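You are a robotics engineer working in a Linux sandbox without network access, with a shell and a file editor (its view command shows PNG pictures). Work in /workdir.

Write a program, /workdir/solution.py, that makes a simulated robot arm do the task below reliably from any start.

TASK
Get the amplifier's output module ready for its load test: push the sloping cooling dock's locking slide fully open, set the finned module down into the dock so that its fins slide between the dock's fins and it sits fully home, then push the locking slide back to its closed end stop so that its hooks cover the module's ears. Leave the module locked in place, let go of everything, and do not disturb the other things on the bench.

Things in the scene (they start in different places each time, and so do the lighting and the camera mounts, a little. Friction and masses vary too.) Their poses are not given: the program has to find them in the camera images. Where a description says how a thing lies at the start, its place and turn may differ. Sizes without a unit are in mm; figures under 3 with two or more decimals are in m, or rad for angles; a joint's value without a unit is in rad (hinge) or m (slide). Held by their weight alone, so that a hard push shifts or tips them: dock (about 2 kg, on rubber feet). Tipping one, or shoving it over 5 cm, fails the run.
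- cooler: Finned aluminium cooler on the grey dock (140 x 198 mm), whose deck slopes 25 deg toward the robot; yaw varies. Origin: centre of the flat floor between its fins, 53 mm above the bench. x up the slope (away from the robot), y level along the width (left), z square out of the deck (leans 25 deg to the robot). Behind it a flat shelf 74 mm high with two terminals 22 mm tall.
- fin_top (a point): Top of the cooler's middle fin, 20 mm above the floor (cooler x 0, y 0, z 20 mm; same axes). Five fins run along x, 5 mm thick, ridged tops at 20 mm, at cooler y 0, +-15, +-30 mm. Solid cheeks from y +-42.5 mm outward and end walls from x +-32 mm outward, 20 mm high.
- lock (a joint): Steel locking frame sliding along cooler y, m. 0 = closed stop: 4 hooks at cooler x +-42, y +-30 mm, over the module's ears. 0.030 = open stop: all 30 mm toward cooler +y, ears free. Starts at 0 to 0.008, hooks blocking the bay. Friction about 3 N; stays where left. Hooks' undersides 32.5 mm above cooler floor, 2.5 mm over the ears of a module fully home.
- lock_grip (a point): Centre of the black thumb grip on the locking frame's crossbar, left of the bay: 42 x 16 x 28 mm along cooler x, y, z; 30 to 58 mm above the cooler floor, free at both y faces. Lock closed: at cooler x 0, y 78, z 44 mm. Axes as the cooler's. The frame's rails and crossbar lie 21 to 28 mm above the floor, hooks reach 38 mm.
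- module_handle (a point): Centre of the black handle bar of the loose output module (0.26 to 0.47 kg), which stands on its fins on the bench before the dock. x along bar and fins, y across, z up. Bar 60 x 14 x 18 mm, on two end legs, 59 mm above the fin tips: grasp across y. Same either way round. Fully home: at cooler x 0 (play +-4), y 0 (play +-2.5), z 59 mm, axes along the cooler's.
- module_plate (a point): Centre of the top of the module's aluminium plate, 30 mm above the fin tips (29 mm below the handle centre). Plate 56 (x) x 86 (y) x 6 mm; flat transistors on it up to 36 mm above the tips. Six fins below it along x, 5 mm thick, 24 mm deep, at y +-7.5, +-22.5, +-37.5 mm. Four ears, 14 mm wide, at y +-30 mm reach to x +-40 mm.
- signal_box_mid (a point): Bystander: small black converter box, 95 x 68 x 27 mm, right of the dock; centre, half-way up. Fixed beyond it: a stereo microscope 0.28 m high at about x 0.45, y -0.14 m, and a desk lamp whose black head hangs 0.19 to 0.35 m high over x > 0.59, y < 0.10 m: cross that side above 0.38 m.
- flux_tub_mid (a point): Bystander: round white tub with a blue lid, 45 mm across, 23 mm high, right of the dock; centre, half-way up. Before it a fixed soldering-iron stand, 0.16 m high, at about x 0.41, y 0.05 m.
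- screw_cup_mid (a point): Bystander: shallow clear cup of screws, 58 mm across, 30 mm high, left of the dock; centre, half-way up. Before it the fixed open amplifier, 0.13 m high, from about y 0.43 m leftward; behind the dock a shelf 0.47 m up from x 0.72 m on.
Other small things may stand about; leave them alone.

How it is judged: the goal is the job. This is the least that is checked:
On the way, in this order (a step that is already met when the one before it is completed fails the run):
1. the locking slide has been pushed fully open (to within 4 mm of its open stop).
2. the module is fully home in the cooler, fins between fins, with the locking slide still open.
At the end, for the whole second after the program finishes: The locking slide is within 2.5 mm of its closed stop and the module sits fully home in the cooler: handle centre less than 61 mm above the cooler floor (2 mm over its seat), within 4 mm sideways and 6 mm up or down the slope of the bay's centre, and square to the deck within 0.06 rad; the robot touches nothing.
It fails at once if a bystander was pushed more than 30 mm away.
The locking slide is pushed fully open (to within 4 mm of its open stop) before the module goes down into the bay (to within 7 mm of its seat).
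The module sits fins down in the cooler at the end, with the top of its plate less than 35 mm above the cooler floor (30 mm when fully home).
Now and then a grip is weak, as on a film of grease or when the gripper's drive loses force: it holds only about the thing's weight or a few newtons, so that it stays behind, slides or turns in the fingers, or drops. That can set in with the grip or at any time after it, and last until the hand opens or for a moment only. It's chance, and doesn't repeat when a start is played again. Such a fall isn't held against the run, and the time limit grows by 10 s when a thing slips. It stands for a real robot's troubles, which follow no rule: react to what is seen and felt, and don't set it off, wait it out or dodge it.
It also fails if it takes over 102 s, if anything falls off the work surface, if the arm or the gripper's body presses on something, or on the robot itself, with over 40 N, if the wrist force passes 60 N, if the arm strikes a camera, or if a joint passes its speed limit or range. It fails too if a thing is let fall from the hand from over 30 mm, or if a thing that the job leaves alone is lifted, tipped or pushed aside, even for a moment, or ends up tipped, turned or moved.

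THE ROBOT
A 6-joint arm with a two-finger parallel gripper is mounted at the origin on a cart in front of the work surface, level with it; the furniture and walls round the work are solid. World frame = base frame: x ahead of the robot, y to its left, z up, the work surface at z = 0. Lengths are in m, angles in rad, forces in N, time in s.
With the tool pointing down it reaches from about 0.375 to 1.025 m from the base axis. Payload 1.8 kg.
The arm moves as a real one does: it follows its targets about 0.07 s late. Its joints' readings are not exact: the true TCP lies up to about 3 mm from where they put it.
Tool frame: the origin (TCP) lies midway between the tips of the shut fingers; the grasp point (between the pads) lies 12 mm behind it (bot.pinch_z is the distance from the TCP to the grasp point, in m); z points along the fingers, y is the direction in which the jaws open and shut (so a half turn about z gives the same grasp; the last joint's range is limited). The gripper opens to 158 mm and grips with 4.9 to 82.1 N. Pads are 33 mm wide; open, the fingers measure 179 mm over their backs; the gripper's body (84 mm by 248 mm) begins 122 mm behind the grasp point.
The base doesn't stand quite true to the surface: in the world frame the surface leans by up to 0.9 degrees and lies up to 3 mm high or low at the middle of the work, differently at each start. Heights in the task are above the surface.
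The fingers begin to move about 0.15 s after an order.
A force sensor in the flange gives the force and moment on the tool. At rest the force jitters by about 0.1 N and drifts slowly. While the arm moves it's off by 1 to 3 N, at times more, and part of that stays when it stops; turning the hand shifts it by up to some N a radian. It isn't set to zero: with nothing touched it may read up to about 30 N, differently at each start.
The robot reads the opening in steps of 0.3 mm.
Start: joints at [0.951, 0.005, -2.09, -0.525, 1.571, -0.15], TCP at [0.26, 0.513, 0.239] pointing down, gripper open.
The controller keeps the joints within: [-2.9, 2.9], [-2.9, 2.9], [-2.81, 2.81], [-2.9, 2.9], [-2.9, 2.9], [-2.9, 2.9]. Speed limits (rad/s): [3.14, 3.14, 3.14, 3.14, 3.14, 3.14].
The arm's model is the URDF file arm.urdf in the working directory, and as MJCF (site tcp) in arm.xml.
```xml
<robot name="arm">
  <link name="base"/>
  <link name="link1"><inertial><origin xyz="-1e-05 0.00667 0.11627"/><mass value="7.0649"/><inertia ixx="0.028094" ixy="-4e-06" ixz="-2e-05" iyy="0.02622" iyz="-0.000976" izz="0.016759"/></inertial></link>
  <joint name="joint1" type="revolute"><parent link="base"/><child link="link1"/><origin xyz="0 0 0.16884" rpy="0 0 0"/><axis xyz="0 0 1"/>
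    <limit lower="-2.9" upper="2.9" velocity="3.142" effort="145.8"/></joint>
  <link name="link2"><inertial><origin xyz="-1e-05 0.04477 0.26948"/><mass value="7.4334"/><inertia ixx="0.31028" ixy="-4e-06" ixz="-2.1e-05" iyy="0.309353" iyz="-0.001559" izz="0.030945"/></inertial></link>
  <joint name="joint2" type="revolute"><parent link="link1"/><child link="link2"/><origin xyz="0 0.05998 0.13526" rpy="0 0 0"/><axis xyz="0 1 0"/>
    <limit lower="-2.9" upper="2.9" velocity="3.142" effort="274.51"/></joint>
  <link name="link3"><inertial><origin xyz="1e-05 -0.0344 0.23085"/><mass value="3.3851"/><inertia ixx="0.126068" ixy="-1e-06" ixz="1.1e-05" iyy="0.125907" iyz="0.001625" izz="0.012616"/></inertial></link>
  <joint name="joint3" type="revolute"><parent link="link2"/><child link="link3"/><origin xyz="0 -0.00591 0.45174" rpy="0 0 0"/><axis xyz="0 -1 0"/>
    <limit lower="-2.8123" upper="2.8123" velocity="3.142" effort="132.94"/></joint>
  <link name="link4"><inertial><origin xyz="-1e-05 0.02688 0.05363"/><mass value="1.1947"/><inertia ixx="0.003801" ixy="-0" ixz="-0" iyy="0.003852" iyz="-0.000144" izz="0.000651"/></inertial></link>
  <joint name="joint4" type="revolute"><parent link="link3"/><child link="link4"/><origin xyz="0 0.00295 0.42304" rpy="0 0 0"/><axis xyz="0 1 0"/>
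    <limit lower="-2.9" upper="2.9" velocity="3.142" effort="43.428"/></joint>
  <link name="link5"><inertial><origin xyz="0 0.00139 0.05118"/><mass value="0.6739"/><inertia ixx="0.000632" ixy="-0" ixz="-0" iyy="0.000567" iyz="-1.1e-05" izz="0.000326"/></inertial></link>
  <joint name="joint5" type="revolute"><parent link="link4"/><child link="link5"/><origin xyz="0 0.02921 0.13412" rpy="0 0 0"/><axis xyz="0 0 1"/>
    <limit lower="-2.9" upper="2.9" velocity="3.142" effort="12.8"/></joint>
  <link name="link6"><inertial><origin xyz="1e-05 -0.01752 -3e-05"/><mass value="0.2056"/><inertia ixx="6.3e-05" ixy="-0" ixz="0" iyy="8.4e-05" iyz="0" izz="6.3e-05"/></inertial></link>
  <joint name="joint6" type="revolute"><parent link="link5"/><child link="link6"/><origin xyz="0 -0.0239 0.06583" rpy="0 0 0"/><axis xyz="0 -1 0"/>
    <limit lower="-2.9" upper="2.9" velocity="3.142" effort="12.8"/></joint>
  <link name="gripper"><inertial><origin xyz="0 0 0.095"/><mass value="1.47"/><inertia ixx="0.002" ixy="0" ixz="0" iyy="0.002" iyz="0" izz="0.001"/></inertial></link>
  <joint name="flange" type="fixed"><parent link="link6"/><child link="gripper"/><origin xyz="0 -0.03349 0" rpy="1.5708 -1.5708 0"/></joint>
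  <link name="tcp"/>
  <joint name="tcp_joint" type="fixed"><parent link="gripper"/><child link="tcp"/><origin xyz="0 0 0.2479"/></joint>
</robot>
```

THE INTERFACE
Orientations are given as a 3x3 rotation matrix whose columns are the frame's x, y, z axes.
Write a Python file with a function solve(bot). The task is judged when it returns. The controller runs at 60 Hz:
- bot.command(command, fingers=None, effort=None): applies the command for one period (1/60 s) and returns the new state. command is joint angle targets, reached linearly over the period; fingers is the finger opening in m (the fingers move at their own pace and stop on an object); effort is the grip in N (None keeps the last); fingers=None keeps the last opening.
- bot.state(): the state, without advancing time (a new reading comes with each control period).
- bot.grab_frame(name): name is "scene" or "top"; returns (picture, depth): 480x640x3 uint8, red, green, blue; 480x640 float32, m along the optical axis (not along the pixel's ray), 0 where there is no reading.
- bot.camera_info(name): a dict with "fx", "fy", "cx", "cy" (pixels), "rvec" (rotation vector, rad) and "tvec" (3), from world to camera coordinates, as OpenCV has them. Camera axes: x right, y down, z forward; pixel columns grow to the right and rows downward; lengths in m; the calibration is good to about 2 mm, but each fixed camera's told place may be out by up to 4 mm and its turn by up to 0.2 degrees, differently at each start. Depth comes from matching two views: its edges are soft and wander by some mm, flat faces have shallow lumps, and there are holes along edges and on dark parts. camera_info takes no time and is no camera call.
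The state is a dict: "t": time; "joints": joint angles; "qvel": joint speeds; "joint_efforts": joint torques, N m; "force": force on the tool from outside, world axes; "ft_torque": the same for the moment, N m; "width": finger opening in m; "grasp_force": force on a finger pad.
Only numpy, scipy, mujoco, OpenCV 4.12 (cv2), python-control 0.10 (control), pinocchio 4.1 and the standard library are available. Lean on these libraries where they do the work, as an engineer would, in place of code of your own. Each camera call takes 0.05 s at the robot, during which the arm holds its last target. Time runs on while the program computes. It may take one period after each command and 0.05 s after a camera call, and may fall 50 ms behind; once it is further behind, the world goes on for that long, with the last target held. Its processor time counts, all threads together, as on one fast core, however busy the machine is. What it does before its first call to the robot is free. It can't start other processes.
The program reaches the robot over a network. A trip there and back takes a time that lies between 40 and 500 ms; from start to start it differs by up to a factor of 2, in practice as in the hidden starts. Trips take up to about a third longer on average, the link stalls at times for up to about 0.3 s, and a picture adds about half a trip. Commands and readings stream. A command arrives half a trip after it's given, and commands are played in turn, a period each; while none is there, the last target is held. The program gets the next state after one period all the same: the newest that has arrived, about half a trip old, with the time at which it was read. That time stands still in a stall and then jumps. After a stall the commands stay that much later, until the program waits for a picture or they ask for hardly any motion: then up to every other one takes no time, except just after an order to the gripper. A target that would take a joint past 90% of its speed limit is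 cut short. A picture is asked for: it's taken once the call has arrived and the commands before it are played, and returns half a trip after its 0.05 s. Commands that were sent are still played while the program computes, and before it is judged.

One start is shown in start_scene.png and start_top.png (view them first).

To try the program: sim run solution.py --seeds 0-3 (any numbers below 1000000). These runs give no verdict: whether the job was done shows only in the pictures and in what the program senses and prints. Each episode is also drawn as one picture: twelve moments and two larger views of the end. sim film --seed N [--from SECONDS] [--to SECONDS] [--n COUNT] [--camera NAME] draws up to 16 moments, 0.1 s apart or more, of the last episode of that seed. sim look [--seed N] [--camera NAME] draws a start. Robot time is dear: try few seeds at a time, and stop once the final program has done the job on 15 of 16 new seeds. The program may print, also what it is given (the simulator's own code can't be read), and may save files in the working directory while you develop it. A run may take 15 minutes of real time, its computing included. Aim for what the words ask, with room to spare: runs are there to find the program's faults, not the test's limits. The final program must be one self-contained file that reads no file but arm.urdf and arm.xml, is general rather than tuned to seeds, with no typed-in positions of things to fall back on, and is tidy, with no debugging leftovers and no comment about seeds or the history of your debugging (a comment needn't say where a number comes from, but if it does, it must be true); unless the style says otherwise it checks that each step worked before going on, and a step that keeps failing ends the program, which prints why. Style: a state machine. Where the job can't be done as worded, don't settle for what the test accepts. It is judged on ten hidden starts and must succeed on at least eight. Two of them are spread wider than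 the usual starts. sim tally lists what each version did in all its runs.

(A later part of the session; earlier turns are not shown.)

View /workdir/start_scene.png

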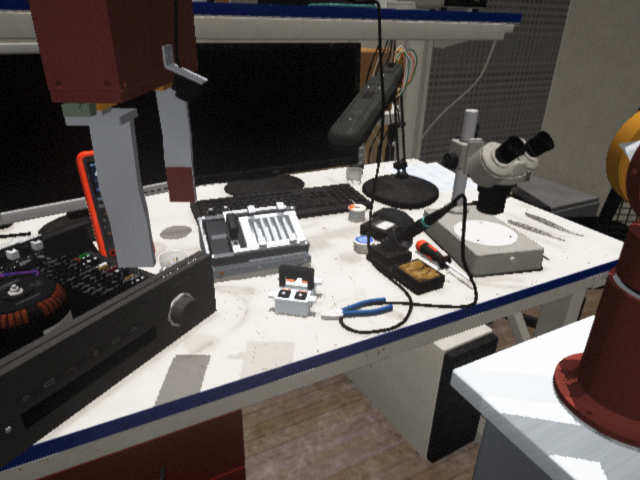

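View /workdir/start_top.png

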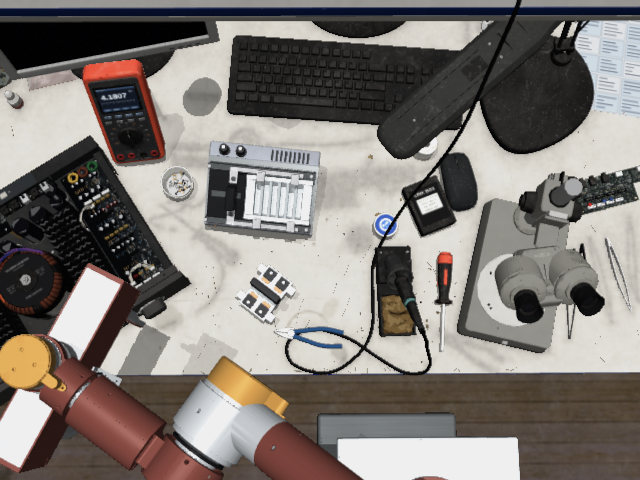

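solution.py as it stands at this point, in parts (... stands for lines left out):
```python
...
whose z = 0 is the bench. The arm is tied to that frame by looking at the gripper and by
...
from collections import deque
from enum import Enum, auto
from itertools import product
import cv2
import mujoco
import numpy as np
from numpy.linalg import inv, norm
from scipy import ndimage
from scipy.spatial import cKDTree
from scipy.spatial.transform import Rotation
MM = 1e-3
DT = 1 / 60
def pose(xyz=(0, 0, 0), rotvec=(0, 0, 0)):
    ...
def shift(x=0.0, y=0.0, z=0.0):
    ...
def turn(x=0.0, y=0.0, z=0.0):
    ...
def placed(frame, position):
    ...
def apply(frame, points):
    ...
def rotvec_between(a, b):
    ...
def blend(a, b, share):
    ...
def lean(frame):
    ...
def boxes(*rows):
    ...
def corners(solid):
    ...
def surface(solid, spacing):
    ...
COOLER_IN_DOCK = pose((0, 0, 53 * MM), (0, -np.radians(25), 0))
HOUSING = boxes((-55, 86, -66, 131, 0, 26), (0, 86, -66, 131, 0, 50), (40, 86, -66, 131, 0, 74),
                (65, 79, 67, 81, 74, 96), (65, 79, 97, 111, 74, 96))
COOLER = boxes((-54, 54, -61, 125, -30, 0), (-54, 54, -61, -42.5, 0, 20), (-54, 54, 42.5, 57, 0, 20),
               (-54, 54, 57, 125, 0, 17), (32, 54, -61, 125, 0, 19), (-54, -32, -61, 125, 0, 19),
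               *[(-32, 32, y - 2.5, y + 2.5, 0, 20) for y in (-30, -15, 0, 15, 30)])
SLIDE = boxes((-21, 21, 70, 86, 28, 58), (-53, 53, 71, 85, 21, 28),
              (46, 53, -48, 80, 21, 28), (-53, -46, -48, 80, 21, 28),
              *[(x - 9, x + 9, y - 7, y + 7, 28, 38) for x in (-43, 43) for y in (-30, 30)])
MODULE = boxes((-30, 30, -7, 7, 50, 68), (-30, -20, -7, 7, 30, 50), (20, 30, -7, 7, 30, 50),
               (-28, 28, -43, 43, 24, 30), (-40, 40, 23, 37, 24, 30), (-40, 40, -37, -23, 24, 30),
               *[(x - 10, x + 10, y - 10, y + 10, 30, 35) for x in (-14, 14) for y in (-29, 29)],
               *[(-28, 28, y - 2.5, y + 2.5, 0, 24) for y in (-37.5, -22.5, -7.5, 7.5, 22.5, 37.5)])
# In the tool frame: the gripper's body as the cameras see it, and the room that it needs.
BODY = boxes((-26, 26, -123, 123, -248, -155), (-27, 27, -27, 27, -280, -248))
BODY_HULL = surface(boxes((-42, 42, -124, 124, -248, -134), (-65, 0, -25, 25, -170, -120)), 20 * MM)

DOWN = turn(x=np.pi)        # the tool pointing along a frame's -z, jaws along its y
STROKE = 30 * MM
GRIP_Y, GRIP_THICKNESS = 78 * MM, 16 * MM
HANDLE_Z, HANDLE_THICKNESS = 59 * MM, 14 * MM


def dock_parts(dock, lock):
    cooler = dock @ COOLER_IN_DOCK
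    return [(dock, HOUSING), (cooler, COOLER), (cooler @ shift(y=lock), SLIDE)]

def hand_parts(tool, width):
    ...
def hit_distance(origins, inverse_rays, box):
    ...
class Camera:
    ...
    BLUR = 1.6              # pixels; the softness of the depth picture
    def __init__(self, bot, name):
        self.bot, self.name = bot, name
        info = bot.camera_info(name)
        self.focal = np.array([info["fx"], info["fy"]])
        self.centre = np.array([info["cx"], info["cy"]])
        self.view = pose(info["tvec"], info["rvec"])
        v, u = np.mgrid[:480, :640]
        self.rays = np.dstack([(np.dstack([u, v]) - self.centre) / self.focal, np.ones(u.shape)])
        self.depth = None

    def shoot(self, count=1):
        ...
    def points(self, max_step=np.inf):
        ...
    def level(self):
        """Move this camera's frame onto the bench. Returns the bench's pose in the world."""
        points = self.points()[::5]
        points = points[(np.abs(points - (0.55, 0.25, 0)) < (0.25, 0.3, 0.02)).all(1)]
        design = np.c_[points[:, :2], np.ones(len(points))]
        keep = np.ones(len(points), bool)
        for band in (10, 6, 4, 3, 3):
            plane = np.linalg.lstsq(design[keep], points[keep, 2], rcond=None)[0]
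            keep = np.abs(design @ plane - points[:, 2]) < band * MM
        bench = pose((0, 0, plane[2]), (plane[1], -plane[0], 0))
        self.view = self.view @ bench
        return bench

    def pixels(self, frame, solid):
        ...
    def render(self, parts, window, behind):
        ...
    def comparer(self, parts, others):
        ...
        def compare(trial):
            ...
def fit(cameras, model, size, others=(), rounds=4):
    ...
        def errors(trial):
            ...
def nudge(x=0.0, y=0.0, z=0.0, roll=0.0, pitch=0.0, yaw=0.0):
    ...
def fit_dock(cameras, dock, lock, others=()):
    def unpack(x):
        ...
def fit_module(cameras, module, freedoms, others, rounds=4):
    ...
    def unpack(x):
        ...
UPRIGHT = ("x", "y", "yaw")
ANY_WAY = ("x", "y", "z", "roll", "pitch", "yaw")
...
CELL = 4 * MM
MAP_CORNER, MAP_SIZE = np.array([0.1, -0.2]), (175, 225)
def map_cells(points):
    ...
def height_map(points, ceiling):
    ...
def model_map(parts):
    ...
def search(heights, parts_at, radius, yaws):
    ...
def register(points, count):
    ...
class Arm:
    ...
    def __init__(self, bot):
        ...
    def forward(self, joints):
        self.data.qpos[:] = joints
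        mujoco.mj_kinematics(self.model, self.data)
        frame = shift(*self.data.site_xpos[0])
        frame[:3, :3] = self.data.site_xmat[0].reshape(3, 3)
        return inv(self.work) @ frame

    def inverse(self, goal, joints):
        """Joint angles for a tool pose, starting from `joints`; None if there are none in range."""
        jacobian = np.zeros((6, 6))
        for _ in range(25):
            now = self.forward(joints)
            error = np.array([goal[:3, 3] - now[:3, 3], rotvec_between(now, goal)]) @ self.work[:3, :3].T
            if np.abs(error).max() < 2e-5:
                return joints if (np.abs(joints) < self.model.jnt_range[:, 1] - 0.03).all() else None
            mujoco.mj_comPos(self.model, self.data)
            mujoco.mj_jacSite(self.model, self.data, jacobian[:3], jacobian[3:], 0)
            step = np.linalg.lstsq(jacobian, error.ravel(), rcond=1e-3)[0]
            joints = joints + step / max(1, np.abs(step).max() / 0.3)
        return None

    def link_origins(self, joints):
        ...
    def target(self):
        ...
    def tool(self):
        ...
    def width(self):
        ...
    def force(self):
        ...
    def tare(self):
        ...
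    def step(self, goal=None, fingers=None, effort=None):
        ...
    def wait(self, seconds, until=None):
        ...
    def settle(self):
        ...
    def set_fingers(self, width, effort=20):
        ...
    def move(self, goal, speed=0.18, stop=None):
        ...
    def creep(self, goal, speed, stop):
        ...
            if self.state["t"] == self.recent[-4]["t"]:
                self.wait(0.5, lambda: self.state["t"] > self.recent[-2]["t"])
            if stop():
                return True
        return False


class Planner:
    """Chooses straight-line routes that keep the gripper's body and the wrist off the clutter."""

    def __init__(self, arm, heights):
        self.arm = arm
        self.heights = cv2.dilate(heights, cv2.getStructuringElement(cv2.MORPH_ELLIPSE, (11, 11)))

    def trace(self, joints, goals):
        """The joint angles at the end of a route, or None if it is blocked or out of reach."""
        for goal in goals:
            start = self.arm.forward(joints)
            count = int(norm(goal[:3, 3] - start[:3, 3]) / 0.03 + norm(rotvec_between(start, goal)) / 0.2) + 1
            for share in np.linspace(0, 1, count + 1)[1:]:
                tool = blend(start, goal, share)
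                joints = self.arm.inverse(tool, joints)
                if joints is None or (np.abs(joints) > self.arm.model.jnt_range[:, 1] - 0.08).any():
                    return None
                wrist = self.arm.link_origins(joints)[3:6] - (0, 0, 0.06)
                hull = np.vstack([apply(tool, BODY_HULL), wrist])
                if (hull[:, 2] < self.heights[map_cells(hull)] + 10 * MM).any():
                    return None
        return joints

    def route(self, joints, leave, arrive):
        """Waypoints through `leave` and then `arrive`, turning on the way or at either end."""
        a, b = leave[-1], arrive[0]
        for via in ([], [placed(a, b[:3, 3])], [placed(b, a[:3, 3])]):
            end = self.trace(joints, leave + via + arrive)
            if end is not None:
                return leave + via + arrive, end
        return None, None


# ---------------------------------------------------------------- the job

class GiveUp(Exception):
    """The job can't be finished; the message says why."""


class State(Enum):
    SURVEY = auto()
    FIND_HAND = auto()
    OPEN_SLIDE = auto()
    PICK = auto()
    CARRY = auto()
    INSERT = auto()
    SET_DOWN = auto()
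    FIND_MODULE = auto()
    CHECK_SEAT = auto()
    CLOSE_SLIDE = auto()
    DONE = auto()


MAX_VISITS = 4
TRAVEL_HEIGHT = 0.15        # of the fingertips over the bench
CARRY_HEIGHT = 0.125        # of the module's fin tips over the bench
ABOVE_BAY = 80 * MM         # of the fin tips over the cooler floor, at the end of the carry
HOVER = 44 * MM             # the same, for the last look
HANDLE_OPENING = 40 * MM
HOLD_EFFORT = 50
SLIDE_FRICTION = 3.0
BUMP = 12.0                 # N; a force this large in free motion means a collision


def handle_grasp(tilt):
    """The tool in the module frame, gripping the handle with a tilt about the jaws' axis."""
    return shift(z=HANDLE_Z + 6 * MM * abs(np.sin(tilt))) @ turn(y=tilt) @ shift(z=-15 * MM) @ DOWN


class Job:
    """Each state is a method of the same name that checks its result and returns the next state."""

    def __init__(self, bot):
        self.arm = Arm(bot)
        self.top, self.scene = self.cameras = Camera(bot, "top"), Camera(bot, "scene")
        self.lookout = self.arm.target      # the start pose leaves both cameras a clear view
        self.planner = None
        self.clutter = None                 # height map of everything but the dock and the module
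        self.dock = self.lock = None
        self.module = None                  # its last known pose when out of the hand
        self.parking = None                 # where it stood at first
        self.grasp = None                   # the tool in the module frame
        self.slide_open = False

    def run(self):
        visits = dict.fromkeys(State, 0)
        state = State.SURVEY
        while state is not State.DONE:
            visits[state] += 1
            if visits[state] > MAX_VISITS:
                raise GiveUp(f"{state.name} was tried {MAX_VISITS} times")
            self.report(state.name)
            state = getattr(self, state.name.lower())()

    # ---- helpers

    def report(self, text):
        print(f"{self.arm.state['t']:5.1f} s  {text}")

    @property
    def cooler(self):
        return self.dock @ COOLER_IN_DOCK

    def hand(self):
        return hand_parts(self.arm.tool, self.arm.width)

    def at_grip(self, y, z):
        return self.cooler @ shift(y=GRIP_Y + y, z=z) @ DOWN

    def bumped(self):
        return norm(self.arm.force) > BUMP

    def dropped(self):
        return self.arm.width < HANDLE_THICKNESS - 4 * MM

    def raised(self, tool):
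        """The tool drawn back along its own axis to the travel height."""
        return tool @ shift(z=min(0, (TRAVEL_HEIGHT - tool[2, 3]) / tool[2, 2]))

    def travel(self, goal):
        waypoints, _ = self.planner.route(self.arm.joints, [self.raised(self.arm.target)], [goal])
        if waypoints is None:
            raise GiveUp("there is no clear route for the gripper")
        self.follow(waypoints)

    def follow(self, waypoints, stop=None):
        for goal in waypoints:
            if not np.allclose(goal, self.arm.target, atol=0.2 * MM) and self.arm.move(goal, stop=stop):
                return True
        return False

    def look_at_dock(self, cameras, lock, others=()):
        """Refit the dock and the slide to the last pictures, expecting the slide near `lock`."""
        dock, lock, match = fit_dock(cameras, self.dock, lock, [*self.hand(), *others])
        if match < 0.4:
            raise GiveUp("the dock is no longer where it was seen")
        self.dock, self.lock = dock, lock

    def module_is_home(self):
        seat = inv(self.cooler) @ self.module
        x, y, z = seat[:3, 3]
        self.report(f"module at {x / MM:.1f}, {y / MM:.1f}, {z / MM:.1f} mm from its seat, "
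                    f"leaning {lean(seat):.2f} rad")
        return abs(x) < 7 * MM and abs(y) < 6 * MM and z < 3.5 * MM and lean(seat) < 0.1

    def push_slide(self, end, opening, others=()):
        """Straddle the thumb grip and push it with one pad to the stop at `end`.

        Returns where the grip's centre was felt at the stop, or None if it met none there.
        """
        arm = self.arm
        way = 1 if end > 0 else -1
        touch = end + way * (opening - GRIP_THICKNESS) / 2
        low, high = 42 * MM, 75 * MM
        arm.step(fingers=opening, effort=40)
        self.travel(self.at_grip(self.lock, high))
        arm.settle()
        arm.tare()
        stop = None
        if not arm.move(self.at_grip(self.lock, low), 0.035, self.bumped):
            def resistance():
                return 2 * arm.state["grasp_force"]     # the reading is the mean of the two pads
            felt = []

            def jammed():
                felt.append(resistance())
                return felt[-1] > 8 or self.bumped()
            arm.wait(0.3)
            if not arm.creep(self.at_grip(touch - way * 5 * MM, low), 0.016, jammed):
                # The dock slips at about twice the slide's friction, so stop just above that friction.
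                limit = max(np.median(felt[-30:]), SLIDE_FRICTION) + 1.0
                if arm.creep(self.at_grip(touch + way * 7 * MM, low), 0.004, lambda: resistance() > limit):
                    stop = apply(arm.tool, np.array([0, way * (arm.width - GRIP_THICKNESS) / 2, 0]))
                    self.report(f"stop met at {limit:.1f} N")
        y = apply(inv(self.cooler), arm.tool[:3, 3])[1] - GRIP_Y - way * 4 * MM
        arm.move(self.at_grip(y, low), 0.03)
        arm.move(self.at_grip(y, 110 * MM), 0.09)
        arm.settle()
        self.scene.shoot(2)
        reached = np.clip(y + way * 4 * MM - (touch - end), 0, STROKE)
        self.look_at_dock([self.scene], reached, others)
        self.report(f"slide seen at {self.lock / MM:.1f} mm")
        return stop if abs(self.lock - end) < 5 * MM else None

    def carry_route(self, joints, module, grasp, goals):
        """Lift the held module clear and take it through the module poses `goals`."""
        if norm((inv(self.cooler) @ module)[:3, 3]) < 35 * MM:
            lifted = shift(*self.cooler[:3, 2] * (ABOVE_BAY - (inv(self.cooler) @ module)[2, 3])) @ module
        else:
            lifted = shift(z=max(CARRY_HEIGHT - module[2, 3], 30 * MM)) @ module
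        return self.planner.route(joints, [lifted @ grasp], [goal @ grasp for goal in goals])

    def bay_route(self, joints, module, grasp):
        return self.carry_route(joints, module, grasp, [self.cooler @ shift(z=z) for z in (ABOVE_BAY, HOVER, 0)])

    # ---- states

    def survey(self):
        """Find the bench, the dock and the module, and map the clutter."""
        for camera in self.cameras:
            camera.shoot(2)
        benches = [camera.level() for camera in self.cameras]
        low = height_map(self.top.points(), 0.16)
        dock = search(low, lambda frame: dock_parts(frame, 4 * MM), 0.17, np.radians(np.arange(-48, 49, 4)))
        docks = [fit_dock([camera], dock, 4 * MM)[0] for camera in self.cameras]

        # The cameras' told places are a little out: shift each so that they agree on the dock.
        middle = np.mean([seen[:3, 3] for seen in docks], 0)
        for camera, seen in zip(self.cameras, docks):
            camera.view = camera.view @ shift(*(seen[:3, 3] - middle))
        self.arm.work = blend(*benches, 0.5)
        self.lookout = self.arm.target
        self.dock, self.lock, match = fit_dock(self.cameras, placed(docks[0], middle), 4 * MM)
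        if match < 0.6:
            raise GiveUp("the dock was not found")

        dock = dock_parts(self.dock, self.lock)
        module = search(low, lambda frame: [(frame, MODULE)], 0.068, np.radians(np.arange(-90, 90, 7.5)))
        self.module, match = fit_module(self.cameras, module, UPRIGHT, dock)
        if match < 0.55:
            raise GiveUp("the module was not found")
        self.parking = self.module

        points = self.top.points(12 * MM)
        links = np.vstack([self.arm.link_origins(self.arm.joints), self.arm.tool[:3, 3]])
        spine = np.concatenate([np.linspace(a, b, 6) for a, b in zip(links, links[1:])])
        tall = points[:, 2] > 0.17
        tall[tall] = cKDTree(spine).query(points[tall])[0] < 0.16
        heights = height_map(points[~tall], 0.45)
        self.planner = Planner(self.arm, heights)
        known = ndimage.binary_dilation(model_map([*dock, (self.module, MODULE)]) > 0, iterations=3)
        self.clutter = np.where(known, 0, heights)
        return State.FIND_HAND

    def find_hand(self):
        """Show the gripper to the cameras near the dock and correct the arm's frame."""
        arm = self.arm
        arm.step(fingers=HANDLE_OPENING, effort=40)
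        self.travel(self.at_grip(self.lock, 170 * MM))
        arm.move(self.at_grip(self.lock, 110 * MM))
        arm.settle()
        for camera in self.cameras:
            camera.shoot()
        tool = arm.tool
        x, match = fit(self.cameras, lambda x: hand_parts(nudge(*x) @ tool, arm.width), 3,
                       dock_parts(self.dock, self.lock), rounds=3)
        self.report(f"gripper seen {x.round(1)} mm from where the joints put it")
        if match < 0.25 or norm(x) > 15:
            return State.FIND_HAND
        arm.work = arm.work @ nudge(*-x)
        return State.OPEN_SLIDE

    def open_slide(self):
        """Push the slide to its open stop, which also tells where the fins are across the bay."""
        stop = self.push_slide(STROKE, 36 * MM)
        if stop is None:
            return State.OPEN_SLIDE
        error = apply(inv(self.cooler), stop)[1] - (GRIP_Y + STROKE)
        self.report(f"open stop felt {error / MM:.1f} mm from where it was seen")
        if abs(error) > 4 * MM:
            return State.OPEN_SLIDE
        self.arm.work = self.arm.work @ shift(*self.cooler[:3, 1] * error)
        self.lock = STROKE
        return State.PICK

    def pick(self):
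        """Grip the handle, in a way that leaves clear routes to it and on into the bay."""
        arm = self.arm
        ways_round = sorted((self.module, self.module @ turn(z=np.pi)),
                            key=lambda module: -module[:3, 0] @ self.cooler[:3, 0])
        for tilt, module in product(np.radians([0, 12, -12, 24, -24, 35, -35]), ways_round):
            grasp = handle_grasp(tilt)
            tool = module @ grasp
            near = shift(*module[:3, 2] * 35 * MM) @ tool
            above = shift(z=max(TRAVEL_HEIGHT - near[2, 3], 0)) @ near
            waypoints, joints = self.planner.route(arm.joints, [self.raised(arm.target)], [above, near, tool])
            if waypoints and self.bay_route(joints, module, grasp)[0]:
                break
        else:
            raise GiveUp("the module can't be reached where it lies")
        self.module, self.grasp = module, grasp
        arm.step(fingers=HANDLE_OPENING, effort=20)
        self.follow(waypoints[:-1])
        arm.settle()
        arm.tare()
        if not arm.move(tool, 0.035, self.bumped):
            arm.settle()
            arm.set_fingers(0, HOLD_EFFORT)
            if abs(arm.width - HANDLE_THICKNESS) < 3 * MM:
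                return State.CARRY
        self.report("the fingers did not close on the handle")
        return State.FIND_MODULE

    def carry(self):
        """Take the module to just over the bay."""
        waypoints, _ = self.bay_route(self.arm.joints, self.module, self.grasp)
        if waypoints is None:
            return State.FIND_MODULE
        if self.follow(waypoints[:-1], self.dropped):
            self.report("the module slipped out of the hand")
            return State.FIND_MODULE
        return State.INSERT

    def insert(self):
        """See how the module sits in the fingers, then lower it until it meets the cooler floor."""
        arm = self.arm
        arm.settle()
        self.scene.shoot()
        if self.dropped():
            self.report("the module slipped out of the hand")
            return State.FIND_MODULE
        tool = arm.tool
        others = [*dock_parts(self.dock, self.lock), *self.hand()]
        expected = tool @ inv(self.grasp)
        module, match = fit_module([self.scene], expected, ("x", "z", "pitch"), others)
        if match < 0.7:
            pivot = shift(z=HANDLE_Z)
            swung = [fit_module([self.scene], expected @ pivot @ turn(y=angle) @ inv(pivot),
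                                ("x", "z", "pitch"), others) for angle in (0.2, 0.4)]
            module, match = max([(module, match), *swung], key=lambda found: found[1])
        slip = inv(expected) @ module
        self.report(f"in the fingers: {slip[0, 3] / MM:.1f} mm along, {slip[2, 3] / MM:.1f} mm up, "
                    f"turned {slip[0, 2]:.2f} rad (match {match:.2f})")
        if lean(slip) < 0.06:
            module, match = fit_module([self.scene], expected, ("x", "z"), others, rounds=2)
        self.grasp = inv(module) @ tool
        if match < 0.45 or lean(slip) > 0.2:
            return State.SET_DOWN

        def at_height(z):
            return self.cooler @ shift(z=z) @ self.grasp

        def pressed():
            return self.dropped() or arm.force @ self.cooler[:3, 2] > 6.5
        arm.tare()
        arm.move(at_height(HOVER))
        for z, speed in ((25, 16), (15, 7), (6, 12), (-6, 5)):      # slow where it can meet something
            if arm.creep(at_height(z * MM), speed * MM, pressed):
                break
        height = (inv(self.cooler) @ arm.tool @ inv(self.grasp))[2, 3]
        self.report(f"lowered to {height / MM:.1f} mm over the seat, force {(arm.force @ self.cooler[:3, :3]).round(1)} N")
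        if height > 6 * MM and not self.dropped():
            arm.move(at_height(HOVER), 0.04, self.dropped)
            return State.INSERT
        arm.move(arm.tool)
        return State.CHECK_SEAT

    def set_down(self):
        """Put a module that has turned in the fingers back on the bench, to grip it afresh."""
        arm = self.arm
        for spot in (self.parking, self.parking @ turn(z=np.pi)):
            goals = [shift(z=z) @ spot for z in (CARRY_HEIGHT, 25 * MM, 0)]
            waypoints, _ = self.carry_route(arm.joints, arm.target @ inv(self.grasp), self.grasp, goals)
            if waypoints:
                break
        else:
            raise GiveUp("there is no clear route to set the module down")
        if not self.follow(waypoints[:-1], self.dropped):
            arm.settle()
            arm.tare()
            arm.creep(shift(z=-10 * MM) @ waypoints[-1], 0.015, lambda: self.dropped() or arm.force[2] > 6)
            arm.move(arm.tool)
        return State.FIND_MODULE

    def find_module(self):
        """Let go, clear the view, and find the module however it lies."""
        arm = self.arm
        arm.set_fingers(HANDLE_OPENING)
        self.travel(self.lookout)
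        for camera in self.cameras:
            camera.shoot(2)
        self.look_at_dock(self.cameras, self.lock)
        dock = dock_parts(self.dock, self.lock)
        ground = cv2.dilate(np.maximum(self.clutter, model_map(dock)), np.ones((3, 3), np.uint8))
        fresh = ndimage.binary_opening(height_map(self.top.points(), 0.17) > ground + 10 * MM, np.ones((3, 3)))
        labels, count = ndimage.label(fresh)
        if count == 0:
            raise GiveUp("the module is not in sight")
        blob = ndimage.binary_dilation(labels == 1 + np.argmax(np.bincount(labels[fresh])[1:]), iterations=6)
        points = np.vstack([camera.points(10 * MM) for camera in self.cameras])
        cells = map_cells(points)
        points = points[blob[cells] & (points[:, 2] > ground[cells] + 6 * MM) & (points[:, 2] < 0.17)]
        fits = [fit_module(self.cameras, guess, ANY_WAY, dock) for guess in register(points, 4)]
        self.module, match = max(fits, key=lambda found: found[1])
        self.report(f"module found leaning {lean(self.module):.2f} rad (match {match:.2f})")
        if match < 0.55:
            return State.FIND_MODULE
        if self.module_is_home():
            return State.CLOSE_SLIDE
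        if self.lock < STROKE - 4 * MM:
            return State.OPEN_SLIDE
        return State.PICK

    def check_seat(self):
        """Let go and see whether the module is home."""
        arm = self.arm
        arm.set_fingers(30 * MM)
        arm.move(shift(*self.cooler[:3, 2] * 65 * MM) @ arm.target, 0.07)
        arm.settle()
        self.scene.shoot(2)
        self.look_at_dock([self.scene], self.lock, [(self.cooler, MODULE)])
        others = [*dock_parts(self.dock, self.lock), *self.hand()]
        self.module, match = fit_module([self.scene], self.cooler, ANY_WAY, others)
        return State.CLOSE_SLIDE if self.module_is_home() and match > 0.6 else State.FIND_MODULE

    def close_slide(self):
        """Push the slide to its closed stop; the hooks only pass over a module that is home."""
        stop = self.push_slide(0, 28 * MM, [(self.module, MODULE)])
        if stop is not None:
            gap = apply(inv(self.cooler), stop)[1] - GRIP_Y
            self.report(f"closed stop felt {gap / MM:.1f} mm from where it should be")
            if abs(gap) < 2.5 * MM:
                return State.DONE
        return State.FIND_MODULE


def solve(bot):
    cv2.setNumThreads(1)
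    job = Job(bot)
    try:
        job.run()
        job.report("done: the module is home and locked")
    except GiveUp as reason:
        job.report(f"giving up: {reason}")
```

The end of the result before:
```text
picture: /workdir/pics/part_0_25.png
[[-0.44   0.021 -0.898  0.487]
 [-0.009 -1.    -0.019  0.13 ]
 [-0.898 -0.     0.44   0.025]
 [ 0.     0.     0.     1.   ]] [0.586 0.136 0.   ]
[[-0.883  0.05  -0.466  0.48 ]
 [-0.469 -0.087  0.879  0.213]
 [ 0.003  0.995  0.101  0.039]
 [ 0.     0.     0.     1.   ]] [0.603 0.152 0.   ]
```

```bash
cd /workdir; python - <<'E'
s=open('solution.py').read()
def R(a,b):
    global s
    assert s.count(a)==1,a
    s=s.replace(a,b)
R("""        self.view = pose(info["tvec"], info["rvec"])
""","""        self.view = self.told = pose(info["tvec"], info["rvec"])
""")
R("""        points = self.points()[::5]
""","""        self.view = self.told
        points = self.points()[::5]
""")
R("""(-65, 0, -25, 25, -170, -120)), 20 * MM)
""","""(-65, 0, -25, 25, -170, -120)), 20 * MM)
MODULE_CORNERS = corners(MODULE).reshape(-1, 3)
""")
R("HANDLE_Z, HANDLE_THICKNESS = 59 * MM, 14 * MM","HANDLE_Z, HANDLE_LENGTH, HANDLE_THICKNESS = 59 * MM, 60 * MM, 14 * MM")
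i=s.index("class Planner:")
s=s[:i]+'''class Planner:
    """Chooses straight-line routes that keep the gripper's body and the wrist off the clutter."""

    SHELF_X, SHELF_Z = 0.72, 0.47       # the overhang behind the dock, which a height map can't hold
    WRIST_RADIUS = 0.06

    def __init__(self, arm, heights):
        self.arm = arm
        self.heights = cv2.dilate(heights, cv2.getStructuringElement(cv2.MORPH_ELLIPSE, (11, 11)))

    def clear(self, points, radius=0.0):
        margin = radius + 10 * MM
        under_shelf = (points[:, 0] + margin < self.SHELF_X) | (points[:, 2] + margin < self.SHELF_Z)
        return (under_shelf & (points[:, 2] - margin > self.heights[map_cells(points)])).all()

    def trace(self, joints, goals):
        """The joint angles at the end of a route, or None if it is blocked or out of reach."""
        if not all(self.clear(apply(goal, BODY_HULL)) for goal in goals):
            return None
        for goal in goals:
            start = self.arm.forward(joints)
            length = norm(goal[:3, 3] - start[:3, 3]) / 0.03 + norm(rotvec_between(start, goal)) / 0.2
            for share in np.linspace(0, 1, int(length) + 2)[1:]:
                tool = blend(start, goal, share)
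                joints = self.arm.inverse(tool, joints, margin=0.08)
                if (joints is None or not self.clear(apply(tool, BODY_HULL))
                        or not self.clear(self.arm.link_origins(joints)[3:6], self.WRIST_RADIUS)):
                    return None
        return joints

    def route(self, joints, leave, arrive):
        """Waypoints from `leave` through `arrive`, turning on the way or at either end.

        Returns them with the final joint angles, or (None, None).
        """
        a, b = leave, arrive[0]
        for via in ([], [placed(a, b[:3, 3])], [placed(b, a[:3, 3])]):
            waypoints = [leave, *via, *arrive]
            end = self.trace(joints, waypoints)
            if end is not None:
                return waypoints, end
        return None, None


# ---------------------------------------------------------------- the job

class GiveUp(Exception):
    """The job can't be finished; the message says why."""


class State(Enum):
    SURVEY = auto()
    FIND_HAND = auto()
    OPEN_SLIDE = auto()
    PICK = auto()
    CARRY = auto()
    INSERT = auto()
    CHECK_SEAT = auto()
    CLOSE_SLIDE = auto()
    SET_DOWN = auto()       # recovery
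    FIND_MODULE = auto()    # recovery
    DONE = auto()


MAX_VISITS = 5              # of any one state
TRAVEL_HEIGHT = 0.18        # of the empty fingertips over the bench
CARRY_HEIGHT = 0.13         # of the module's lowest corner over the bench
ABOVE_BAY = 90 * MM         # of the fin tips over the cooler floor, at the end of the carry
HOVER = 44 * MM             # the same, for the last look
FINGER_ROOM = 26 * MM       # opening beyond the handle's size, to go round it
HOLD_EFFORT = 50            # N
SLIDE_FRICTION = 3.0        # N
SEAT_FORCE = 6.5            # N, the module's weight included
BUMP = 12.0                 # N; a force this large in free motion means a collision


def handle_grasp(tilt, spin=0.0):
    """The tool in the module frame: on the handle, spun about z and tilted about the jaws' axis."""
    centre = shift(z=HANDLE_Z + 4 * MM * abs(np.sin(tilt)))
    return centre @ turn(z=spin) @ turn(y=tilt) @ shift(z=-15 * MM) @ DOWN


def at_level(module, height):
    """The module moved up or down until its lowest corner is at a height over the bench."""
    return shift(z=height - apply(module, MODULE_CORNERS)[:, 2].min()) @ module


def at_travel_height(tool):
    return shift(z=max(TRAVEL_HEIGHT - tool[2, 3], 0)) @ tool


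class Job:
    """Each state is a method of the same name that checks its result and returns the next state."""

    def __init__(self, bot):
        self.arm = Arm(bot)
        self.top, self.scene = self.cameras = Camera(bot, "top"), Camera(bot, "scene")
        self.lookout = self.arm.joints + (0.15, 0, 0, 0, 0, 0)      # out of both cameras' way
        self.planner = None
        self.clutter = None                 # height map of everything but the dock and the module
        self.spots = None                   # free places on the bench, roomiest first
        self.dock = self.lock = None
        self.module = None                  # its last known pose when out of the hand
        self.grasp = None                   # the tool in the module frame
        self.span = HANDLE_THICKNESS        # the finger opening of that grasp

    def run(self):
        visits = dict.fromkeys(State, 0)
        state = State.SURVEY
        while state is not State.DONE:
            visits[state] += 1
            if visits[state] > MAX_VISITS:
                raise GiveUp(f"{state.name} was tried {MAX_VISITS} times")
            self.report(state.name)
            state = getattr(self, state.name.lower())()

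    def report(self, text):
        print(f"{self.arm.state['t']:5.1f} s  {text}")

    # ---- what is where

    @property
    def cooler(self):
        return self.dock @ COOLER_IN_DOCK

    def hand(self):
        return hand_parts(self.arm.tool, self.arm.width)

    def surroundings(self):
        return [*dock_parts(self.dock, self.lock), *self.hand()]

    def ground(self):
        """Height map of everything but the module."""
        return np.maximum(self.clutter, model_map(dock_parts(self.dock, self.lock)))

    def look_at_dock(self, cameras, lock, others=()):
        """Refit the dock and the slide to the last pictures, expecting the slide near `lock`."""
        dock, lock, match = fit_dock(cameras, self.dock, lock, [*self.hand(), *others])
        if match < 0.3:
            raise GiveUp("the dock is no longer where it was seen")
        self.dock, self.lock = dock, lock

    def map_bench(self):
        """Map the obstacles and the free places, from the last top picture."""
        points = self.top.points(12 * MM)
        links = np.vstack([self.arm.link_origins(self.arm.joints), self.arm.tool[:3, 3]])
        spine = np.concatenate([np.linspace(a, b, 6) for a, b in zip(links, links[1:])])
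        on_arm = points[:, 2] > 0.17
        on_arm[on_arm] = cKDTree(spine).query(points[on_arm])[0] < 0.16
        heights = height_map(points[~on_arm], 0.45)
        self.planner = Planner(self.arm, heights)
        dock, module = (ndimage.binary_dilation(model_map(parts) > 0, iterations=4)
                        for parts in (dock_parts(self.dock, self.lock), [(self.module, MODULE)]))
        self.clutter = np.where(dock | module, 0, heights)

        bench = np.zeros(MAP_SIZE, bool)
        bench[map_cells(points[np.abs(points[:, 2]) < 5 * MM])] = True
        free = (ndimage.binary_closing(bench) & (cv2.medianBlur(heights, 3) < 7 * MM) | module) & ~dock
        room = ndimage.distance_transform_edt(free)[::5, ::5] * CELL
        places = MAP_CORNER + np.argwhere(room > 55 * MM) * 5 * CELL
        places = places[np.argsort(-room[room > 55 * MM])]
        self.spots = places[places[:, 0] < self.dock[0, 3]][:12]

    def module_is_home(self):
        seat = inv(self.cooler) @ self.module
        x, y, z = seat[:3, 3]
        self.report(f"module {x / MM:.1f}, {y / MM:.1f}, {z / MM:.1f} mm and {lean(seat):.2f} rad from its seat")
        return abs(x) < 7 * MM and abs(y) < 6 * MM and z < 3.5 * MM and lean(seat) < 0.1

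    def seen_home(self):
        """Whether the last scene picture shows the module home in the bay."""
        self.module, match = fit_module([self.scene], self.cooler, ANY_WAY, self.surroundings())
        return self.module_is_home() and match > 0.55

    def module_in_hand(self):
        """The held module's pose in the last scene picture, or None if it can't be made out."""
        expected, others, pivot = self.arm.tool @ inv(self.grasp), self.surroundings(), shift(z=HANDLE_Z)
        best, best_match = None, 0.45
        for swing in (0, 0.2, 0.4):
            guess = expected @ pivot @ turn(y=swing) @ inv(pivot)
            module, match = fit_module([self.scene], guess, ("x", "z", "pitch"), others)
            if match > best_match:
                best, best_match = module, match
            if match > 0.7:
                break
        if best is not None and lean(inv(expected) @ best) < 0.06:      # within the fit's noise
            best, _ = fit_module([self.scene], placed(expected, best[:3, 3]), ("x", "z"), others, rounds=2)
        return best

    def bumped(self):
        return norm(self.arm.force) > BUMP

    def dropped(self):
        return self.arm.width < self.span - 4 * MM

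    # ---- routes

    def follow(self, waypoints, stop=None):
        """True if stop() cut the route short."""
        return any(self.arm.move(goal, stop=stop) for goal in waypoints
                   if not np.allclose(goal, self.arm.target, atol=0.2 * MM))

    def travel(self, goal):
        leave = at_travel_height(self.arm.target)
        waypoints, _ = self.planner.route(self.arm.joints, leave, [at_travel_height(goal), goal])
        if waypoints is None:
            raise GiveUp("there is no clear route for the gripper")
        self.follow(waypoints)

    def lifted(self, module):
        """The module raised clear: square out of the bay if it is in it, or else straight up."""
        seat = inv(self.cooler) @ module
        if norm(seat[:2, 3]) < 20 * MM and lean(seat) < 0.6:
            return shift(*self.cooler[:3, 2] * (ABOVE_BAY - seat[2, 3])) @ module
        return at_level(module, max(CARRY_HEIGHT, module[2, 3] + 30 * MM))

    def bay_route(self, joints, module, grasp):
        goals = [self.cooler @ shift(z=z) @ grasp for z in (ABOVE_BAY, HOVER, 0)]
        return self.planner.route(joints, self.lifted(module) @ grasp, goals)[0]

    def bench_route(self, joints, module, grasp):
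        """A route that stands the held module on a free place, least turning first.

        Where the tool would lean far, the module is left a little tipped, to rock down on its fins.
        """
        slant = np.cross(-grasp[:3, 2], (0, 0, 1))
        tip = np.clip(lean(grasp @ DOWN) - np.radians(35), 0, np.radians(20))
        stances = [turn(z=yaw) @ turn(*slant * tip / max(norm(slant), 1e-6))
                   for yaw in np.radians(np.arange(0, 360, 30))]
        stances.sort(key=lambda stance: norm(rotvec_between(module, stance)))
        leave = self.lifted(module) @ grasp
        for stance, spot in product(stances[:8], self.spots):
            goals = [at_level(shift(*spot) @ stance, z) @ grasp for z in (CARRY_HEIGHT, 20 * MM, 0)]
            waypoints, _ = self.planner.route(joints, leave, goals)
            if waypoints:
                return waypoints
        return None

    def grasp_options(self):
        """Yields (module pose, grasp, finger span, next state), the plainest first.

        A module that has fallen over is gripped across the handle's more level axis and stood up.
        """
        ways_round = sorted((self.module, self.module @ turn(z=np.pi)),
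                            key=lambda module: -module[:3, 0] @ self.cooler[:3, 0])
        for tilt, module in product(np.radians([0, 12, -12, 24, -24, 35, -35]), ways_round):
            yield module, handle_grasp(tilt), HANDLE_THICKNESS, State.CARRY
        endways = abs(self.module[2, 1]) > abs(self.module[2, 0]) + 0.3
        spin, span = (np.pi / 2, HANDLE_LENGTH) if endways else (0, HANDLE_THICKNESS)
        for tilt, side, module in product(np.radians(np.arange(0, 91, 10)), (1, -1), ways_round):
            yield module, handle_grasp(side * tilt, spin), span, State.SET_DOWN

    def choose_grasp(self):
        """The first grasp with room for the fingers and clear routes to it and onward."""
        ground = self.ground()
        leave = at_travel_height(self.arm.target)
        for module, grasp, span, state in self.grasp_options():
            tool = module @ grasp
            fingers = np.vstack([apply(frame, surface(solid[:1], CELL * 2))
                                 for frame, solid in hand_parts(tool, span + FINGER_ROOM)[1:]])
            if lean(tool @ DOWN) > np.radians(45) or (fingers[:, 2] < ground[map_cells(fingers)] + 3 * MM).any():
                continue
            near = tool @ shift(z=-40 * MM)
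            waypoints, joints = self.planner.route(self.arm.joints, leave, [at_travel_height(near), near, tool])
            onward = self.bay_route if state is State.CARRY else self.bench_route
            if waypoints and onward(joints, module, grasp):
                self.module, self.grasp, self.span = module, grasp, span
                return waypoints, state
        raise GiveUp("the module can't be gripped where it lies")

    # ---- shared actions

    def at_grip(self, y, z):
        return self.cooler @ shift(y=GRIP_Y + y, z=z) @ DOWN

    def release(self):
        arm = self.arm
        arm.set_fingers(self.span + FINGER_ROOM * 0.7)
        back = arm.target @ shift(z=-60 * MM)
        if self.planner.trace(arm.joints, [back]) is None:
            back = shift(z=60 * MM) @ arm.target
        arm.move(back, 0.06)

    def push_slide(self, end, opening):
        """Straddle the thumb grip and push it with one pad to the stop at `end`.

        Returns how far from that stop the grip was felt to halt, or None if it didn't get there.
        """
        arm = self.arm
        way = 1 if end > 0 else -1
        slack = way * (opening - GRIP_THICKNESS) / 2
        low, high = 42 * MM, 110 * MM
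        felt, halt = [], None

        def resistance():
            return 2 * arm.state["grasp_force"]     # the reading is the mean of the two pads

        def jammed():
            felt.append(resistance())
            return felt[-1] > 8 or self.bumped()

        arm.step(fingers=opening, effort=40)
        if norm(arm.target[:3, 3] - self.at_grip(self.lock, high)[:3, 3]) > 40 * MM:
            self.travel(self.at_grip(self.lock, high))
        arm.move(self.at_grip(self.lock, 68 * MM))
        arm.settle()
        arm.tare()
        if not arm.move(self.at_grip(self.lock, low), 0.025, self.bumped):
            arm.wait(0.2)
            if not arm.creep(self.at_grip(end + slack - way * 5 * MM, low), 0.016, jammed):
                # The dock slips at about twice the slide's friction, so stop just above that friction.
                limit = max(np.median(felt[-30:]), SLIDE_FRICTION) + 1.0
                if arm.creep(self.at_grip(end + slack + way * 7 * MM, low), 0.004, lambda: resistance() > limit):
                    halt = apply(arm.tool, np.array([0, way * (arm.width - GRIP_THICKNESS) / 2, 0]))
        y = apply(inv(self.cooler), arm.tool[:3, 3])[1] - GRIP_Y
        arm.move(self.at_grip(y - way * 5 * MM, low), 0.015)
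        arm.move(self.at_grip(y - way * 5 * MM, high), 0.07)
        arm.settle()
        self.scene.shoot(2)
        self.look_at_dock([self.scene], np.clip(y - slack, 0, STROKE), [(self.module, MODULE)])
        if halt is None or abs(self.lock - end) > 5 * MM:
            self.report(f"the slide did not reach its stop: it is seen at {self.lock / MM:.1f} mm")
            return None
        gap = apply(inv(self.cooler), halt)[1] - GRIP_Y - end
        self.report(f"slide felt at {(end + gap) / MM:.1f} mm and seen at {self.lock / MM:.1f} mm")
        return gap

    # ---- states

    def survey(self):
        """Find the bench, the dock and the module, and map the clutter."""
        for camera in self.cameras:
            camera.shoot(2)
        benches = [camera.level() for camera in self.cameras]
        self.arm.work = blend(*benches, 0.5)
        heights = height_map(self.top.points(), 0.16)
        lock = 4 * MM
        dock = search(heights, lambda frame: dock_parts(frame, lock), 0.17, np.radians(np.arange(-48, 49, 4)))
        docks = [fit_dock([camera], dock, lock)[0] for camera in self.cameras]

        # The cameras' told places are a little out: shift each so that they agree on the dock.
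        middle = np.mean([seen[:3, 3] for seen in docks], 0)
        for camera, seen in zip(self.cameras, docks):
            camera.view = camera.view @ shift(*(seen[:3, 3] - middle))
        self.dock, self.lock, dock_match = fit_dock(self.cameras, placed(docks[0], middle), lock)

        parts = dock_parts(self.dock, self.lock)
        heights[ndimage.binary_dilation(model_map(parts) > 0, iterations=2)] = 0
        module = search(heights, lambda frame: [(frame, MODULE)], 0.068, np.radians(np.arange(-90, 90, 7.5)))
        self.module, module_match = fit_module(self.cameras, module, UPRIGHT, parts)
        self.report(f"the dock matches the pictures to {dock_match:.0%}, the module to {module_match:.0%}")
        if min(dock_match, module_match) < 0.6:
            self.arm.move(self.arm.forward(self.lookout))
            self.arm.settle()
            return State.SURVEY
        self.map_bench()
        return State.FIND_HAND

    def find_hand(self):
        """Show the gripper to the cameras over the dock and correct the arm's frame."""
        arm = self.arm
        arm.step(fingers=self.span + FINGER_ROOM, effort=40)
        self.travel(self.at_grip(self.lock, 110 * MM))
        arm.settle()
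        for camera in self.cameras:
            camera.shoot()
        tool = arm.tool
        x, match = fit(self.cameras, lambda x: hand_parts(nudge(*x) @ tool, arm.width), 3,
                       dock_parts(self.dock, self.lock), rounds=3)
        self.report(f"gripper seen {x.round(1)} mm from where the joints put it")
        if match < 0.25 or norm(x) > 15:
            return State.FIND_HAND
        arm.work = arm.work @ nudge(*-x)
        return State.OPEN_SLIDE

    def open_slide(self):
        """Push the slide to its open stop, which also tells where the fins are across the bay."""
        gap = self.push_slide(STROKE, 36 * MM)
        if gap is None or not -3 * MM < gap < 5 * MM:
            return State.OPEN_SLIDE
        self.arm.work = self.arm.work @ shift(*self.cooler[:3, 1] * gap)
        self.lock = STROKE
        return State.PICK

    def pick(self):
        """Grip the module by its handle."""
        arm = self.arm
        waypoints, next_state = self.choose_grasp()
        arm.step(fingers=self.span + FINGER_ROOM, effort=20)
        self.follow(waypoints[:-1])
        arm.settle()
        arm.tare()
        if not arm.move(waypoints[-1], 0.03, self.bumped):
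            arm.settle()
            arm.set_fingers(0, HOLD_EFFORT)
            if abs(arm.width - self.span) < 3 * MM:
                return next_state
        self.report("the fingers did not close on the handle")
        return State.FIND_MODULE

    def carry(self):
        """Take the module to just over the bay."""
        waypoints = self.bay_route(self.arm.joints, self.module, self.grasp)
        if waypoints is None:
            return State.FIND_MODULE
        if self.follow(waypoints[:-1], self.dropped):
            self.report("the module slipped out of the hand")
            return State.FIND_MODULE
        return State.INSERT

    def insert(self):
        """See how the module sits in the fingers, then lower it until it meets the cooler floor."""
        arm = self.arm
        arm.settle()
        self.scene.shoot()
        if self.dropped():
            self.report("the module slipped out of the hand")
            return State.FIND_MODULE
        module = self.module_in_hand()
        if module is None:
            self.report("the module can't be made out in the hand")
            return State.SET_DOWN
        slip = self.grasp @ inv(arm.tool) @ module
        self.report(f"in the fingers it is {slip[0, 3] / MM:.1f} mm along, {slip[2, 3] / MM:.1f} mm up "
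                    f"and turned {lean(slip):.2f} rad")
        self.grasp = inv(module) @ arm.tool

        def at_height(z):
            return self.cooler @ shift(z=z) @ self.grasp

        def landed():
            return self.dropped() or arm.force @ self.cooler[:3, 2] > SEAT_FORCE

        if lean(slip) > 0.2 or self.planner.trace(arm.joints, [at_height(HOVER), at_height(0)]) is None:
            return State.SET_DOWN
        arm.tare()
        arm.move(at_height(HOVER))
        for z, speed in ((25, 16), (15, 7), (6, 12), (-6, 5)):      # mm, mm/s: slow at fin tops and floor
            if arm.creep(at_height(z * MM), speed * MM, landed):
                break
        height = (inv(self.cooler) @ arm.tool @ inv(self.grasp))[2, 3]
        self.report(f"lowered to {height / MM:.1f} mm over the seat")
        if height > 12 * MM and not self.dropped():
            arm.move(at_height(HOVER), 0.04, self.dropped)
            return State.INSERT
        arm.move(arm.tool)
        return State.CHECK_SEAT

    def check_seat(self):
        """Let go and see whether the module is home and the slide still open."""
        self.release()
        self.arm.settle()
        self.scene.shoot(2)
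        self.look_at_dock([self.scene], self.lock, [(self.cooler, MODULE)])
        return State.CLOSE_SLIDE if self.seen_home() else State.FIND_MODULE

    def close_slide(self):
        """Push the slide to its closed stop; if it is blocked, open it and seat the module again."""
        gap = self.push_slide(0, 30 * MM)
        if not self.seen_home():
            return State.FIND_MODULE
        if gap is not None and gap < 1.8 * MM:
            return State.DONE
        return State.OPEN_SLIDE

    def set_down(self):
        """Stand a module that is badly held on the bench, to grip it afresh."""
        arm = self.arm
        waypoints = self.bench_route(arm.joints, arm.target @ inv(self.grasp), self.grasp)
        if waypoints is None:
            raise GiveUp("there is no clear route to set the module down")
        if not self.follow(waypoints[:-1], self.dropped):
            arm.settle()
            arm.tare()
            arm.creep(shift(z=-20 * MM) @ waypoints[-1], 0.008,
                      lambda: self.dropped() or arm.force[2] > SEAT_FORCE)
            arm.move(arm.tool)
        return State.FIND_MODULE

    def find_module(self):
        """Let go, clear the view, and find the module however it lies."""
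        self.release()
        self.travel(self.arm.forward(self.lookout))
        for camera in self.cameras:
            camera.shoot(2)
        self.look_at_dock(self.cameras, self.lock)
        ground = cv2.dilate(self.ground(), np.ones((3, 3), np.uint8))
        fresh = height_map(self.top.points(12 * MM), 0.17) > ground + 10 * MM
        labels, count = ndimage.label(ndimage.binary_opening(ndimage.binary_closing(fresh), np.ones((2, 2))))
        if count == 0:
            raise GiveUp("the module is not in sight")
        largest = labels == 1 + np.argmax(np.bincount(labels.ravel())[1:])
        around = ndimage.binary_dilation(largest, iterations=8)
        points = np.vstack([camera.points(10 * MM) for camera in self.cameras])
        cells = map_cells(points)
        points = points[around[cells] & (points[:, 2] > ground[cells] + 6 * MM) & (points[:, 2] < 0.17)]
        guesses = register(points, 4)
        if around[map_cells(apply(self.cooler, np.array([[0, 0, HANDLE_Z]])))].all():
            guesses.append(self.cooler)
        fits = [fit_module(self.cameras, guess, ANY_WAY, self.surroundings()) for guess in guesses]
        self.module, match = max(fits, key=lambda found: found[1])
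        self.report(f"the module leans {lean(self.module):.2f} rad and matches the pictures to {match:.0%}")
        if match < 0.6:
            return State.FIND_MODULE
        self.map_bench()
        if self.module_is_home():
            return State.CLOSE_SLIDE
        return State.PICK if self.lock > STROKE - 4 * MM else State.OPEN_SLIDE


def solve(bot):
    cv2.setNumThreads(1)
    job = Job(bot)
    try:
        job.run()
        job.report("done: the module is home and locked")
    except GiveUp as reason:
        job.report(f"giving up: {reason}")
'''
R("def inverse(self, goal, joints):","def inverse(self, goal, joints, margin=0.03):")
R("[:, 1] - 0.03).all()","[:, 1] - margin).all()")
open('solution.py','w').write(s)
E
cat > off.py <<'E'
# offline: survey on recorded first frames + grasp planning for synthetic fallen poses
import solution as S,numpy as np,pickle,glob,time,sys
from scipy.spatial.transform import Rotation as Ro
class B:
    def __init__(s,d):s.d=d;s.f={n:[x[1] for x in d['frames'] if x[0]==n] for n in('top','scene')}
    def state(s):return s.d['log'][0][2]
    def camera_info(s,n):return s.d['info'][n]
    def grab_frame(s,n):return s.f[n].pop(0)
rng=np.random.default_rng(0);tot={}
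for f in sorted(glob.glob('data/d_*.pkl')):
    j=S.Job(B(pickle.load(open(f,'rb'))));j.report=lambda t:None;j.survey();j.lock=.03
    m=j.module.copy();t=time.process_time();w,st=j.choose_grasp()
    out=[f,m[:2,3].round(2),len(j.spots),st.name,round(S.lean(j.grasp@S.DOWN),2),len(w)]
    j.arm.joints=j.lookout
    for name,Rm in(('end64',S.turn(y=1.11)),('end105',S.turn(y=1.83)),('side',S.turn(x=1.5))):
      for k in range(3):
        yaw=rng.uniform(-np.pi,np.pi)
        j.module=S.at_level(S.shift(j.dock[0,3]-rng.uniform(.12,.17),j.dock[1,3]+rng.uniform(0,.1))@S.turn(z=yaw)@Rm,0)
        t=time.process_time()
        try:r=j.choose_grasp()[1].name[0]
        except S.GiveUp:r='-'
        out.append(f'{r}{time.process_time()-t:.1f}');tot.setdefault(name,[]).append(r!='-')
    print(*out)
print({k:np.mean(v) for k,v in tot.items()})
E
OMP_NUM_THREADS=1 python off.py
```

```text
data/d_18808.pkl [0.51 0.36] 12 CARRY 0.0 4 -0.0 S0.4 C0.1 -0.4 S0.1 -0.1 -0.2 S0.1 -0.1
data/d_19741.pkl [0.46 0.28] 12 CARRY 0.0 4 C0.1 C0.1 C0.1 -0.6 S0.1 -0.0 -0.0 -0.0 S0.2
data/d_20116.pkl [0.47 0.29] 12 CARRY 0.0 4 S0.1 C0.1 -0.1 -0.0 -0.1 -0.1 S0.1 S0.1 S0.1
data/d_20342.pkl [0.55 0.16] 12 CARRY 0.0 4 S0.1 C0.1 -0.0 -0.0 -0.0 -0.1 -0.1 S0.1 S0.1
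data/d_21143.pkl [0.47 0.34] 12 CARRY 0.0 4 S0.1 S0.2 C0.1 -0.1 S0.1 -0.1 -0.1 S0.1 -0.1
data/d_21455.pkl [0.41 0.31] 12 CARRY 0.0 4 S0.1 C0.1 S0.1 S0.1 -1.1 -0.3 -0.1 S0.1 S0.1
data/d_21860.pkl [0.44 0.31] 12 CARRY 0.0 4 S0.2 C0.1 C0.1 S0.2 S0.1 S0.1 -0.1 -0.1 S0.2
data/d_22072.pkl [0.48 0.2 ] 12 CARRY 0.0 4 -0.1 -0.1 -0.1 S0.1 S0.1 -0.6 S0.1 S0.1 -0.1
data/d_22127.pkl [0.46 0.2 ] 12 CARRY 0.0 4 S0.1 C0.1 S0.3 -0.1 -0.7 -0.0 S0.1 -0.0 S0.1
data/d_22429.pkl [0.47 0.25] 12 CARRY 0.0 4 S0.3 S0.2 S0.1 S0.2 S0.1 -1.3 S0.3 S0.2 S0.1
data/d_23354.pkl [0.35 0.36] 12 CARRY 0.0 4 S0.2 S0.1 S0.1 S0.4 S0.1 S0.4 -0.1 S0.1 S0.2
data/d_23375.pkl [0.42 0.23] 12 CARRY 0.0 4 C0.1 C0.1 C0.1 -0.1 -0.1 -0.1 S0.1 S0.1 S0.1
data/d_23799.pkl [0.45 0.33] 12 CARRY 0.0 4 S0.3 S0.3 S0.5 -0.4 -0.1 -0.1 -0.1 S0.1 S0.2
data/d_23857.pkl [0.49 0.37] 12 CARRY 0.0 4 S0.3 S0.3 S0.2 S0.1 -0.1 -0.0 S0.1 S0.3 -0.1
data/d_23874.pkl [0.42 0.28] 12 CARRY 0.0 4 S0.1 S0.1 S0.1 S0.5 S0.1 S0.1 -0.1 S0.2 S0.1
{'end64': np.float64(0.8666666666666667), 'end105': np.float64(0.4), 'side': np.float64(0.6444444444444445)}
```

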